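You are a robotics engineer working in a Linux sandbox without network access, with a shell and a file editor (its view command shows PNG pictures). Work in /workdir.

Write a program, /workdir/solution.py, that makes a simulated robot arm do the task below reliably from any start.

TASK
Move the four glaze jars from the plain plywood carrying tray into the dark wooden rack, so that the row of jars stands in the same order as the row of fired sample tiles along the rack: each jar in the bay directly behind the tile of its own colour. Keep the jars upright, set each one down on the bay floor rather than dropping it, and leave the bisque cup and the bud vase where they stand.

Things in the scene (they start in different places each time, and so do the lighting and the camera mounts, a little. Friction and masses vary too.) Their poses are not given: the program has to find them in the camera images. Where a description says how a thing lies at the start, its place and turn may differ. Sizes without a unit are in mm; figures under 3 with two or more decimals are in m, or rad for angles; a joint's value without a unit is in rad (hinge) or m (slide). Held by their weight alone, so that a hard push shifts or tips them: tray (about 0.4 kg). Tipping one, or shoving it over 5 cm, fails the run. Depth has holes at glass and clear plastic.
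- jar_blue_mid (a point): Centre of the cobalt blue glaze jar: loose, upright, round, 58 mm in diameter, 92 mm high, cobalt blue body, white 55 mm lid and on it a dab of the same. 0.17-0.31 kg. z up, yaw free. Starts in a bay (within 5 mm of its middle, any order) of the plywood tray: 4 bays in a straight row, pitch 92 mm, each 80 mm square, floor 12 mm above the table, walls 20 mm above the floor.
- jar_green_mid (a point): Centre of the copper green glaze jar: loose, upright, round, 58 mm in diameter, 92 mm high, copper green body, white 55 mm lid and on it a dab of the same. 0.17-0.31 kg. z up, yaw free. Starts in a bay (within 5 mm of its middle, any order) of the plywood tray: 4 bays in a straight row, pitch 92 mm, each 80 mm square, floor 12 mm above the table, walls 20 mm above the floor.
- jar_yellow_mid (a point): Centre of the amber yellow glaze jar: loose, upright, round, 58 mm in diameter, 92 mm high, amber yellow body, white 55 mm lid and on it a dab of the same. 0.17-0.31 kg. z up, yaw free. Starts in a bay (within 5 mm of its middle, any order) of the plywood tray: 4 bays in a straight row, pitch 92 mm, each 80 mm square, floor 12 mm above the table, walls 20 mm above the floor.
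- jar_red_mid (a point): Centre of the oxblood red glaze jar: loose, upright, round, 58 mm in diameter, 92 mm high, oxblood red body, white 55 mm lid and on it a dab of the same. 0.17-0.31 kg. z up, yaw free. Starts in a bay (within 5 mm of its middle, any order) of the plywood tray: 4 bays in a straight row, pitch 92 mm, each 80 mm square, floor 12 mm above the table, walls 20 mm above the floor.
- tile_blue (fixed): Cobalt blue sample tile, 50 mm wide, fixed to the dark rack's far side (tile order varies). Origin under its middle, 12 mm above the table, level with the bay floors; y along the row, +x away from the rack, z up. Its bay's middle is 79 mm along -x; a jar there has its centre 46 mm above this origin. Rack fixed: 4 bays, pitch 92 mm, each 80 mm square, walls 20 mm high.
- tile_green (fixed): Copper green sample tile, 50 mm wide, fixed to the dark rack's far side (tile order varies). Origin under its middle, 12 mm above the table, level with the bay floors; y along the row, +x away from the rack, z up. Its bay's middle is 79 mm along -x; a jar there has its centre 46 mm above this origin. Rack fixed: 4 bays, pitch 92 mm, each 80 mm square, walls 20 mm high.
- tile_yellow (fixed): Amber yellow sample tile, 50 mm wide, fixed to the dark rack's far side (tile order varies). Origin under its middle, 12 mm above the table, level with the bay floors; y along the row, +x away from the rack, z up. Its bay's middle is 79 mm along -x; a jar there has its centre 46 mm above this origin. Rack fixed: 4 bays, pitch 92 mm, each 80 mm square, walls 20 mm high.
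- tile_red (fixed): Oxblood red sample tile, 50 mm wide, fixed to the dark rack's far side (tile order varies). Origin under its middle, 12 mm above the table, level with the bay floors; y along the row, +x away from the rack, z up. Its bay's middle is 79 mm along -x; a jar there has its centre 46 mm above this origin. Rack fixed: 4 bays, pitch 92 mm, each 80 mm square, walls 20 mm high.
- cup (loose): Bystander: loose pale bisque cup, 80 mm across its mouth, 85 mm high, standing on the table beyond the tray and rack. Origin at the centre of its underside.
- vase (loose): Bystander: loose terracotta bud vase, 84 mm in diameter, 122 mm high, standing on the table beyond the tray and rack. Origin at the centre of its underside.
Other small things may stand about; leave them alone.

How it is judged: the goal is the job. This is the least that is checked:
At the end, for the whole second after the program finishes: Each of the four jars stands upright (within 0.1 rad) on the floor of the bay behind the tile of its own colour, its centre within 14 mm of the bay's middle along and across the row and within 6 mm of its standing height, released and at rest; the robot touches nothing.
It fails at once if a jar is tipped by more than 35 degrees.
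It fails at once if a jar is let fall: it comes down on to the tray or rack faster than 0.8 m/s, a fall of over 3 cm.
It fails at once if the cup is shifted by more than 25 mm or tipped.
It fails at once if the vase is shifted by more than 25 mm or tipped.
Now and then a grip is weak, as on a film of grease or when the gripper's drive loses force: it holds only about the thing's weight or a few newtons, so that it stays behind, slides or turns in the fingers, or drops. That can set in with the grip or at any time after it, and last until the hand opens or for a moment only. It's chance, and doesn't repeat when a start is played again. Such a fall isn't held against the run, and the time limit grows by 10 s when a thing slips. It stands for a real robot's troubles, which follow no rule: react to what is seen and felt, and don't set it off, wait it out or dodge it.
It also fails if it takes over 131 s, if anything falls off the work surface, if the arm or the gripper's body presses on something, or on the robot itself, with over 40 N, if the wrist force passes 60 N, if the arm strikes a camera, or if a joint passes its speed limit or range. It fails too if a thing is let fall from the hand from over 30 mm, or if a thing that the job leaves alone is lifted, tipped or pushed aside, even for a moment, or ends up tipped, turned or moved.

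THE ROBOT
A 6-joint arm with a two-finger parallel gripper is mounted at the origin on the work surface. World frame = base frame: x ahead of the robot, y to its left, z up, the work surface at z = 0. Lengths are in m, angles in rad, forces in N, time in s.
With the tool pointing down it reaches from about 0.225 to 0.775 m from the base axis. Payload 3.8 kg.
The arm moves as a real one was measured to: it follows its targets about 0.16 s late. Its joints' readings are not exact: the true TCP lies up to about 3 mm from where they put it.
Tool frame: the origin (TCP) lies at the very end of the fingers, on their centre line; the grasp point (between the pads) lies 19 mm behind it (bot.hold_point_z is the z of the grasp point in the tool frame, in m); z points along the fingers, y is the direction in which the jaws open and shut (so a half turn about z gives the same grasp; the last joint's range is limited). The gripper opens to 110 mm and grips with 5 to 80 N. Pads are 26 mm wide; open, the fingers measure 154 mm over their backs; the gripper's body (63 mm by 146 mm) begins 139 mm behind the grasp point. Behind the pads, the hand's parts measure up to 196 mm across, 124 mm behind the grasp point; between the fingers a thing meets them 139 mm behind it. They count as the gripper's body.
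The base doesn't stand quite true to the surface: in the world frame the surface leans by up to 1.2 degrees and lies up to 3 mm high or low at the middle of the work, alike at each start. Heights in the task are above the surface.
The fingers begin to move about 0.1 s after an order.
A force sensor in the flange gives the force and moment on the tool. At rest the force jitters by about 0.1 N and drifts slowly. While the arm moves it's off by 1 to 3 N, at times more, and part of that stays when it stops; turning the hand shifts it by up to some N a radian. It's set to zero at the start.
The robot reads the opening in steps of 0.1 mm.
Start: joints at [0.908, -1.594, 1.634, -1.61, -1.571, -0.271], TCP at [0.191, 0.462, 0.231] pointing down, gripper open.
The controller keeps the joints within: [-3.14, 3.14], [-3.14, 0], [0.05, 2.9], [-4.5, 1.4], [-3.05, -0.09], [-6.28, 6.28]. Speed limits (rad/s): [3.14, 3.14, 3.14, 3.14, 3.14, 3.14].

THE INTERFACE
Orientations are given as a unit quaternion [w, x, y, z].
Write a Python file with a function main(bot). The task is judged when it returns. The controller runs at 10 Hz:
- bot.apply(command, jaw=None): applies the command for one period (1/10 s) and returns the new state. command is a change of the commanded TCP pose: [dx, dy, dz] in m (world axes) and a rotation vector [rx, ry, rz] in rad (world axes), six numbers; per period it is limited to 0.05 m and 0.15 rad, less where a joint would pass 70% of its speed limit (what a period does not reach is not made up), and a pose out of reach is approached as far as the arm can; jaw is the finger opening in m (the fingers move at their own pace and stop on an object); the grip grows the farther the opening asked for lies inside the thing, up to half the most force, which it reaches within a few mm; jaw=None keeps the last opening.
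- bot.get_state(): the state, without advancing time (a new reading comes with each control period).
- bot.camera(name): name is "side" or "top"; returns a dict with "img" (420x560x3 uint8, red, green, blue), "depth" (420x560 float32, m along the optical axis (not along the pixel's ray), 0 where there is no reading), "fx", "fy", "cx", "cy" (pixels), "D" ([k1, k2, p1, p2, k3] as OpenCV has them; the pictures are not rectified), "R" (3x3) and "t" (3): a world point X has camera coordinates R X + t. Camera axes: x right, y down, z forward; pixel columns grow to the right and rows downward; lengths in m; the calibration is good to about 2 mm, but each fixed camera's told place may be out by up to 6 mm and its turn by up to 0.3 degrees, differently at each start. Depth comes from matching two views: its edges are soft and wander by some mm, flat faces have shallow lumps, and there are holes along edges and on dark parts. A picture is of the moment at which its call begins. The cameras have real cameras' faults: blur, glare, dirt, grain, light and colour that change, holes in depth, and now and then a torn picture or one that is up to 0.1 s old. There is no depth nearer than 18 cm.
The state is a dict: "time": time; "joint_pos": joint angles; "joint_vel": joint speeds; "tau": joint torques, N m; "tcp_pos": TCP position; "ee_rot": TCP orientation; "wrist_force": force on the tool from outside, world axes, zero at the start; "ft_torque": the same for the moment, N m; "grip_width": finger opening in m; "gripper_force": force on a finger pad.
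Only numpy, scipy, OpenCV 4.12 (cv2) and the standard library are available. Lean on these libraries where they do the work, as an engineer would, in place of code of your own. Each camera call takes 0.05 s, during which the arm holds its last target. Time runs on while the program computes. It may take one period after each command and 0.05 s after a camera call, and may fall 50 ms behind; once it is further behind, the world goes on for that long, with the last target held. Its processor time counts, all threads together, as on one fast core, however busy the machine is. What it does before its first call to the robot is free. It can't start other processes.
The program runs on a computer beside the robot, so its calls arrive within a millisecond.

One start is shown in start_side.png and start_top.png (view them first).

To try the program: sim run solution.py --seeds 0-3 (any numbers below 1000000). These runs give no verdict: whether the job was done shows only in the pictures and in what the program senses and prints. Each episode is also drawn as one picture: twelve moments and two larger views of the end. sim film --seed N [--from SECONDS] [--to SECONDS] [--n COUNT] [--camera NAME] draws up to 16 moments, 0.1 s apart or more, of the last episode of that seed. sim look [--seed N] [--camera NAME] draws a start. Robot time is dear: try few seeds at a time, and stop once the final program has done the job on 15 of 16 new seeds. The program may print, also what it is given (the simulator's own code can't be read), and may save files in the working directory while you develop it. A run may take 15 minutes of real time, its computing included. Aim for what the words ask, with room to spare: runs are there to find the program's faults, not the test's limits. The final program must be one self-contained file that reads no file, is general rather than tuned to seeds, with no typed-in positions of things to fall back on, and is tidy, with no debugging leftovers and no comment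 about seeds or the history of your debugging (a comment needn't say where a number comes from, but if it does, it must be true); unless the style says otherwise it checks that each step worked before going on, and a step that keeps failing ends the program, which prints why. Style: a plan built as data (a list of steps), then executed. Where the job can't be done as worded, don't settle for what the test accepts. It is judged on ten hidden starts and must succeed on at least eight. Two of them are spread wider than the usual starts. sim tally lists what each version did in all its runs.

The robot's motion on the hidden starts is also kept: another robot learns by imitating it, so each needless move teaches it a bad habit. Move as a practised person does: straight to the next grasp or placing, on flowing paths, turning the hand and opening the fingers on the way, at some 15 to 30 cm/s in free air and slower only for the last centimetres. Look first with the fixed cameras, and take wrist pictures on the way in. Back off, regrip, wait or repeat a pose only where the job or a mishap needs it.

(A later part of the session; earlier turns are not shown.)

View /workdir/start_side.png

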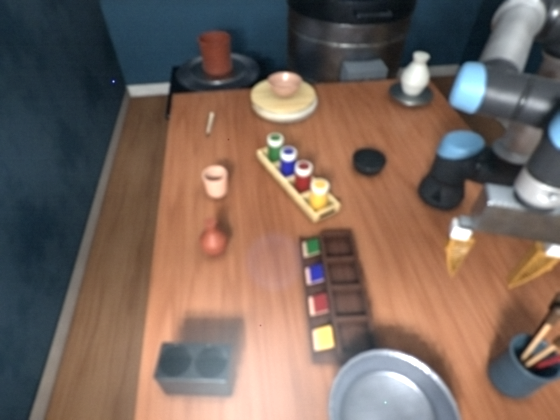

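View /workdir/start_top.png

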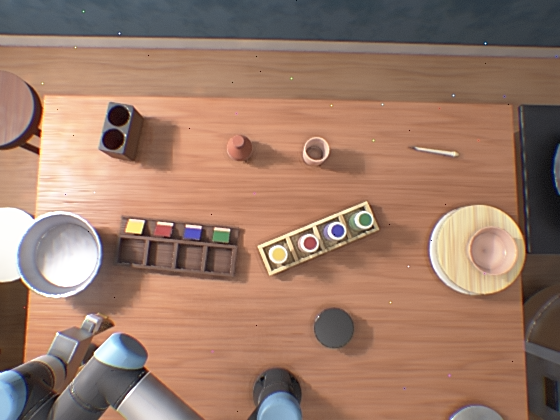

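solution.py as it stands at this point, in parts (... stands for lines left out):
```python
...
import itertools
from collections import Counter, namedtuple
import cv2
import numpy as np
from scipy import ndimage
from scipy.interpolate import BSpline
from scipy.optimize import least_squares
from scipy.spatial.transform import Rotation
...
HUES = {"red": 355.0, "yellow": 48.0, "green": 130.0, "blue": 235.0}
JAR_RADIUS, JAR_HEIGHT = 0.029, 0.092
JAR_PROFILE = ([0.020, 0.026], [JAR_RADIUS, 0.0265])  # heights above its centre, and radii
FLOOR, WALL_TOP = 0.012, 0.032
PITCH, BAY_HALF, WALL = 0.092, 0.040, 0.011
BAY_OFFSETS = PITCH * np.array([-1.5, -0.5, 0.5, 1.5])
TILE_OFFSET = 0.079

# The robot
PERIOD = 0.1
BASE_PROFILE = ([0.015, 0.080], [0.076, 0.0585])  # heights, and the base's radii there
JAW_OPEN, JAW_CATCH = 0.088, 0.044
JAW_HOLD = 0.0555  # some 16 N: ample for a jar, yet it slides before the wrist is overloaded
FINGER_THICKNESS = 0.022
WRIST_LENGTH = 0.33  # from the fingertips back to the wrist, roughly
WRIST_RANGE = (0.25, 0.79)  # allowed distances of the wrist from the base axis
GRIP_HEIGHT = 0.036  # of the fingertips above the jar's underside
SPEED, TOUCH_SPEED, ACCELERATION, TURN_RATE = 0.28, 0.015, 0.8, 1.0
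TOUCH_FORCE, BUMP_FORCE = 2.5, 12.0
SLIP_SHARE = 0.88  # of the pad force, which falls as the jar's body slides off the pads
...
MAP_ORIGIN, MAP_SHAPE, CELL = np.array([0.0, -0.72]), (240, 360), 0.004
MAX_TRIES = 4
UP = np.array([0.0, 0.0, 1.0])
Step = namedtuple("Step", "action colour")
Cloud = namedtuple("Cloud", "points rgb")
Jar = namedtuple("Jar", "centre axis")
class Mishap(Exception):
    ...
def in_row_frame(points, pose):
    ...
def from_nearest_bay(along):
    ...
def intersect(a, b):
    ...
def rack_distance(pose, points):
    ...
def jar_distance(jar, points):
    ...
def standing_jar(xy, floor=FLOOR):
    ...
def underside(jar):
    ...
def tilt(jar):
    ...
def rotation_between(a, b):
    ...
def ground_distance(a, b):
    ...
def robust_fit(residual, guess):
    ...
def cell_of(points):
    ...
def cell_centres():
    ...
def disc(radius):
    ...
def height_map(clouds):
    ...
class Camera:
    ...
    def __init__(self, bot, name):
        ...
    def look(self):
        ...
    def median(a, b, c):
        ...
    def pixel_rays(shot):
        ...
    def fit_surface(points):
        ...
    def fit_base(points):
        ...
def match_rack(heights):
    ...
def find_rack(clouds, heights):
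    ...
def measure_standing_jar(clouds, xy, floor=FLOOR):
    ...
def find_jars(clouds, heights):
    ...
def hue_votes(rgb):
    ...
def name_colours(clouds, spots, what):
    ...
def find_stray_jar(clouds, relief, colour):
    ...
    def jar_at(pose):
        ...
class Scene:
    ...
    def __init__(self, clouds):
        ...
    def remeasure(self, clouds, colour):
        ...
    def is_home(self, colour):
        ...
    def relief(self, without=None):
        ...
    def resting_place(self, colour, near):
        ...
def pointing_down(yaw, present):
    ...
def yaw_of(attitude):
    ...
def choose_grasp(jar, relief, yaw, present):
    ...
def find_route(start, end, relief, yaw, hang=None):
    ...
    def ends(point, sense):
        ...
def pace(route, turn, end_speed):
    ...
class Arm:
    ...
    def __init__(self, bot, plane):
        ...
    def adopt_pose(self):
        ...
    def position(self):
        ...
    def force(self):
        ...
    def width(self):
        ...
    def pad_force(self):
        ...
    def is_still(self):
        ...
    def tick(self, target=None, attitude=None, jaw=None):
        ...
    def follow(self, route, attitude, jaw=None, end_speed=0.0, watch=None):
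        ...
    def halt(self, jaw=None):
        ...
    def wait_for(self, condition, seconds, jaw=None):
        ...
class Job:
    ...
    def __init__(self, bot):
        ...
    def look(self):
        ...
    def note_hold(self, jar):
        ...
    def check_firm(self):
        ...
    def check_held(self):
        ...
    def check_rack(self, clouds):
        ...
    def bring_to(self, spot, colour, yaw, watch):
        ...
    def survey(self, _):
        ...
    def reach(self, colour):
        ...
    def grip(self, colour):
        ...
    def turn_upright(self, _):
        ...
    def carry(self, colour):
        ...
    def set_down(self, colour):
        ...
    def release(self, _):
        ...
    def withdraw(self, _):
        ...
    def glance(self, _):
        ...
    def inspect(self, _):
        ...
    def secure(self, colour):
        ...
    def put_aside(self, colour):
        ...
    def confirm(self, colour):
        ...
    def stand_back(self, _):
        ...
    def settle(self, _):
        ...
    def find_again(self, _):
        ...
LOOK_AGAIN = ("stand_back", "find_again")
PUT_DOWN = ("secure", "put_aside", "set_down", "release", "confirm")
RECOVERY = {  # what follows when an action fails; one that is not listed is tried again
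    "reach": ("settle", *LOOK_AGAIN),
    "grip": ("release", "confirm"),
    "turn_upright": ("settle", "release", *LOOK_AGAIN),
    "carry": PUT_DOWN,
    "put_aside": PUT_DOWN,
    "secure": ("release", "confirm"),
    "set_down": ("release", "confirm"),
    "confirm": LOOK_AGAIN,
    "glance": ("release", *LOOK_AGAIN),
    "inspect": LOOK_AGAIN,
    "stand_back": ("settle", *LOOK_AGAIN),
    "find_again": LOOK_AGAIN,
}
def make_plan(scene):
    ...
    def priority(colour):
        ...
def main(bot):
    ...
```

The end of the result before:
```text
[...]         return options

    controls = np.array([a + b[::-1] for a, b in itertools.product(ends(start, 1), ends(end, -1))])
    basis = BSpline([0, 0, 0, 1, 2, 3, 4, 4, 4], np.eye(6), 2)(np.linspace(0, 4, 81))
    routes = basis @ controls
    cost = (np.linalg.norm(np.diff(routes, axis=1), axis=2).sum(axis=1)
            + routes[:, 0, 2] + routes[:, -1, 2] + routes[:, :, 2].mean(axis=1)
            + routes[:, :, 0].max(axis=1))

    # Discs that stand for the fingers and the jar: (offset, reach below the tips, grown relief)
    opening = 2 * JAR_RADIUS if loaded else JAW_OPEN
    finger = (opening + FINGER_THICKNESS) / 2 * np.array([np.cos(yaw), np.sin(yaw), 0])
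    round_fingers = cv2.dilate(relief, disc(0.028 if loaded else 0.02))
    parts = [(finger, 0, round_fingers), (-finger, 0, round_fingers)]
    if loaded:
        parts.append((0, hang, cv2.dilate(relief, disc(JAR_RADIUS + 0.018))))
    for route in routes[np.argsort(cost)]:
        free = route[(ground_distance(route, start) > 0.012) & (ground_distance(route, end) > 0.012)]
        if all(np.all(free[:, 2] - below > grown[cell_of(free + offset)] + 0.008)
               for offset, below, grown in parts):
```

```bash
cd /workdir; sed -i 's/# some 16 N:/# some 15 N:/' solution.py; sim run solution.py --seeds 100-107; sim run solution.py --seeds 108-115
```

```text
seed 100: ran (30.72 s, 0.37 s of it while the program computed)
  peaks (forces smoothed over 0.04 s; joint_speed as a share of its limit): {'wrist_N': 20.72, 'joint_speed': 0.31}
  printed:
    Done: each jar is seen standing in the bay behind its tile.
seed 101: ran (30.92 s, 0.17 s of it while the program computed)
  peaks (forces smoothed over 0.04 s; joint_speed as a share of its limit): {'wrist_N': 21.19, 'joint_speed': 0.35}
  printed:
    Done: each jar is seen standing in the bay behind its tile.
seed 102: ran (33.62 s, 0.28 s of it while the program computed)
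  peaks (forces smoothed over 0.04 s; joint_speed as a share of its limit): {'wrist_N': 24.94, 'joint_speed': 0.34}
  printed:
    Done: each jar is seen standing in the bay behind its tile.
seed 103: ran (33.84 s, 0.19 s of it while the program computed)
  peaks (forces smoothed over 0.04 s; joint_speed as a share of its limit): {'wrist_N': 27.67, 'joint_speed': 0.31}
  printed:
    Done: each jar is seen standing in the bay behind its tile.
seed 104: ran (32.41 s, 0.26 s of it while the program computed)
  peaks (forces smoothed over 0.04 s; joint_speed as a share of its limit): {'wrist_N': 23.72, 'joint_speed': 0.33}
  printed:
    Done: each jar is seen standing in the bay behind its tile.
seed 105: ran (32.18 s, 0.23 s of it while the program computed)
  peaks (forces smoothed over 0.04 s; joint_speed as a share of its limit): {'wrist_N': 30.35, 'joint_speed': 0.29}
  printed:
    Done: each jar is seen standing in the bay behind its tile.
seed 106: ran (30.0 s, 0.25 s of it while the program computed)
  peaks (forces smoothed over 0.04 s; joint_speed as a share of its limit): {'wrist_N': 20.95, 'joint_speed': 0.39}
  printed:
    Done: each jar is seen standing in the bay behind its tile.
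seed 107: ran (30.53 s, 0.18 s of it while the program computed)
  peaks (forces smoothed over 0.04 s; joint_speed as a share of its limit): {'wrist_N': 22.44, 'joint_speed': 0.3}
  printed:
    Done: each jar is seen standing in the bay behind its tile.
seed 100 drawn, picture: /workdir/pics/film_50_100.png
seed 101 drawn, picture: /workdir/pics/film_50_101.png
seed 102 drawn, picture: /workdir/pics/film_50_102.png
seed 103 drawn, picture: /workdir/pics/film_50_103.png
seed 104 drawn, picture: /workdir/pics/film_50_104.png
seed 105 drawn, picture: /workdir/pics/film_50_105.png
seed 106 drawn, picture: /workdir/pics/film_50_106.png
seed 107 drawn, picture: /workdir/pics/film_50_107.png
8 run
seed 108: ran (33.78 s, 0.33 s of it while the program computed)
  peaks (forces smoothed over 0.04 s; joint_speed as a share of its limit): {'wrist_N': 25.3, 'joint_speed': 0.31}
  printed:
    Done: each jar is seen standing in the bay behind its tile.
seed 109: ran (31.28 s, 0.23 s of it while the program computed)
  peaks (forces smoothed over 0.04 s; joint_speed as a share of its limit): {'wrist_N': 16.92, 'joint_speed': 0.33}
  printed:
    Done: each jar is seen standing in the bay behind its tile.
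seed 110: ran (25.34 s, 0.19 s of it while the program computed)
  peaks (forces smoothed over 0.04 s; joint_speed as a share of its limit): {'wrist_N': 18.5, 'joint_speed': 0.33}
  printed:
    Done: each jar is seen standing in the bay behind its tile.
seed 111: ran (31.99 s, 0.14 s of it while the program computed)
  peaks (forces smoothed over 0.04 s; joint_speed as a share of its limit): {'wrist_N': 23.51, 'joint_speed': 0.25}
  printed:
    Done: each jar is seen standing in the bay behind its tile.
seed 112: ran (32.64 s, 0.19 s of it while the program computed)
  peaks (forces smoothed over 0.04 s; joint_speed as a share of its limit): {'wrist_N': 25.51, 'joint_speed': 0.27}
  printed:
    Done: each jar is seen standing in the bay behind its tile.
seed 113: ran (30.96 s, 0.21 s of it while the program computed)
  peaks (forces smoothed over 0.04 s; joint_speed as a share of its limit): {'wrist_N': 27.07, 'joint_speed': 0.37}
  printed:
    Done: each jar is seen standing in the bay behind its tile.
seed 114: ran (30.27 s, 0.22 s of it while the program computed)
  peaks (forces smoothed over 0.04 s; joint_speed as a share of its limit): {'wrist_N': 23.61, 'joint_speed': 0.26}
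  printed:
    Done: each jar is seen standing in the bay behind its tile.
seed 115: ran (32.35 s, 0.2 s of it while the program computed)
  peaks (forces smoothed over 0.04 s; joint_speed as a share of its limit): {'wrist_N': 18.03, 'joint_speed': 0.34}
  printed:
    Done: each jar is seen standing in the bay behind its tile.
seed 108 drawn, picture: /workdir/pics/film_58_108.png
seed 109 drawn, picture: /workdir/pics/film_58_109.png
seed 110 drawn, picture: /workdir/pics/film_58_110.png
seed 111 drawn, picture: /workdir/pics/film_58_111.png
seed 112 drawn, picture: /workdir/pics/film_58_112.png
seed 113 drawn, picture: /workdir/pics/film_58_113.png
seed 114 drawn, picture: /workdir/pics/film_58_114.png
seed 115 drawn, picture: /workdir/pics/film_58_115.png
8 run
```

```bash
cd /workdir; python3 - <<'E'
import cv2,glob,numpy as np
for k,r in enumerate((range(100,108),range(108,116))):
    o=[]
    for s in r:
        im=cv2.imread(glob.glob(f'pics/film_*_{s}.png')[0])
        f=lambda a:cv2.resize(a,(round(a.shape[1]*400/a.shape[0]),400),interpolation=cv2.INTER_CUBIC)
        t=np.hstack([f(im[50:200,90:210]),f(im[775:1075,780:1020]),f(im[675:1125,110:480])]);cv2.putText(t,str(s),(5,20),0,.7,(0,255,255),2);o.append(t)
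    cv2.imwrite(f'e{k}.png',np.vstack([np.hstack(o[i:i+2]) for i in range(0,8,2)]))
E
sim tally
```

View /workdir/e0.png

View /workdir/e1.png

```text
versions 1-2: 14 runs
version 3, dev.py: 2 runs, on seeds 0-1; peak wrist force 38 N, highest fall 0 mm, largest shift of a thing to be left alone 0 mm
version 4, dev.py: 3 runs, on seeds 2-4; peak wrist force 50 N, highest fall 0 mm, largest shift of a thing to be left alone 0 mm
version 5, dev.py: 1 runs, on seeds 5; peak wrist force 2 N, highest fall 0 mm, largest shift of a thing to be left alone 0 mm
version 6, dev.py: 6 runs, on seeds 2-7; peak wrist force 1 N, highest fall 0 mm, largest shift of a thing to be left alone 0 mm
version 7, dev.py: 4 runs, on seeds 2-5; peak wrist force 23 N, highest fall 0 mm, largest shift of a thing to be left alone 0 mm
version 8, dev.py: 7 runs, on seeds 6-12; peak wrist force 29 N, highest fall 0 mm, largest shift of a thing to be left alone 0 mm
version 9, dev.py: 1 runs, on seeds 20; peak wrist force 27 N, highest fall 0 mm, largest shift of a thing to be left alone 0 mm
version 10, dev.py: 1 runs, on seeds 21; peak wrist force 22 N, highest fall 13 mm, largest shift of a thing to be left alone 0 mm
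version 11, dev.py: 1 runs, on seeds 22; peak wrist force 23 N, highest fall 36 mm, largest shift of a thing to be left alone 1 mm
version 12, dev.py: 1 runs, on seeds 23; peak wrist force 12 N, highest fall 12 mm, largest shift of a thing to be left alone 1 mm
version 13, dev.py: 1 runs, on seeds 24; peak wrist force 20 N, highest fall 41 mm, largest shift of a thing to be left alone 3 mm
version 14, solution.py as it stands: 16 runs, on seeds 100-115; peak wrist force 30 N, highest fall 0 mm, largest shift of a thing to be left alone 0 mm
```

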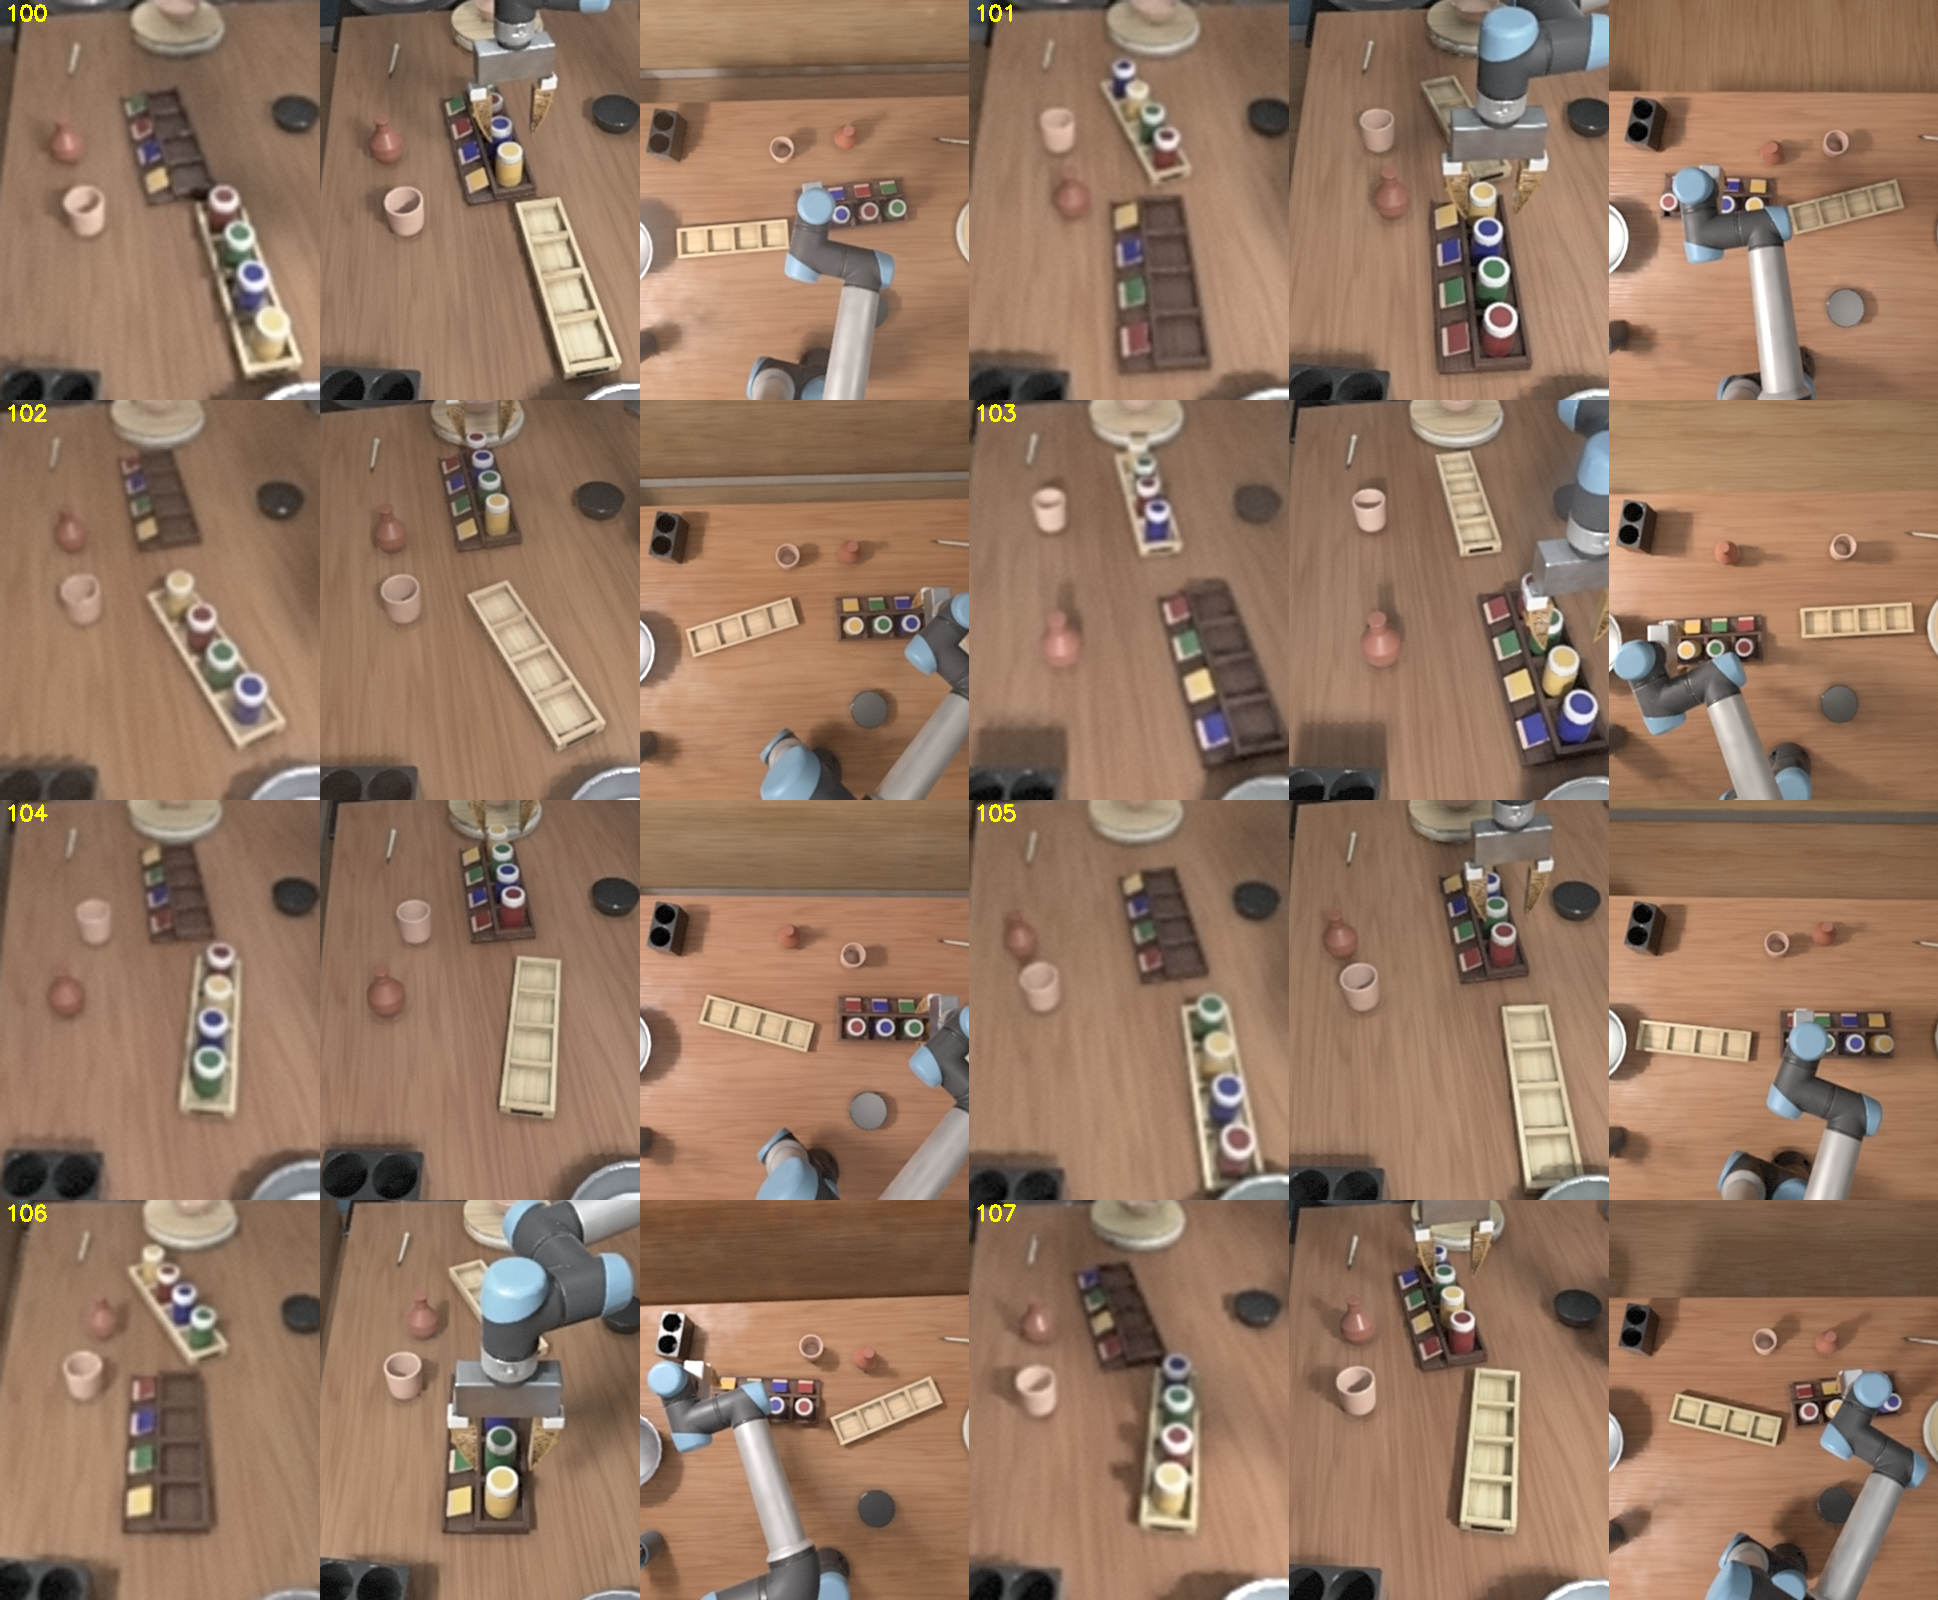

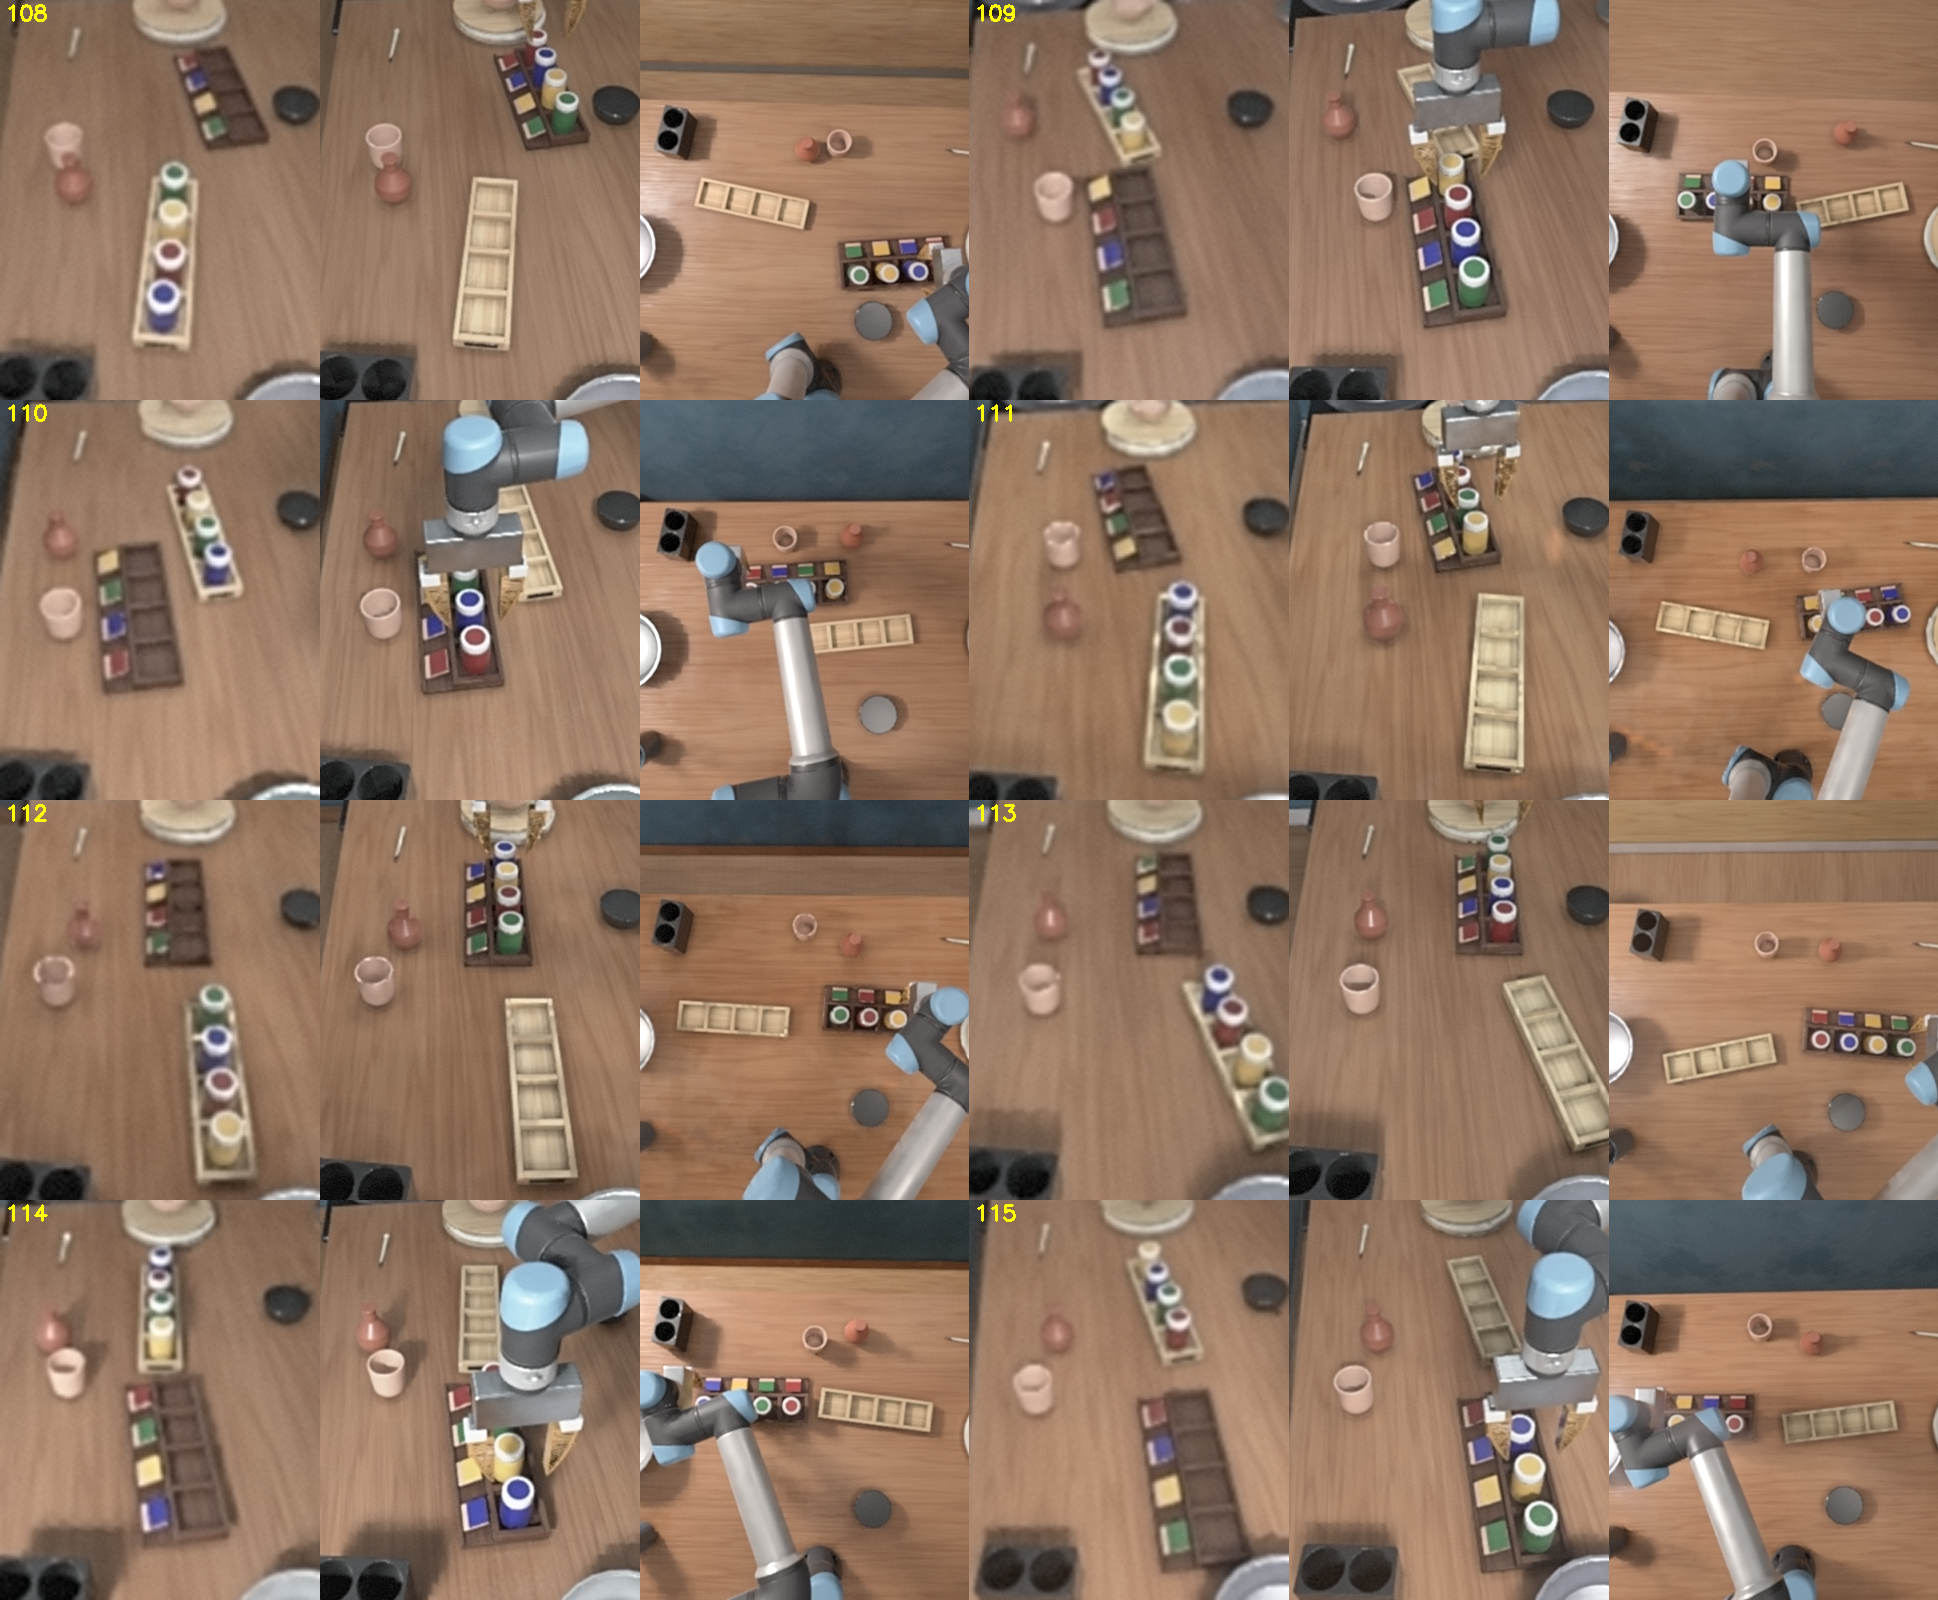

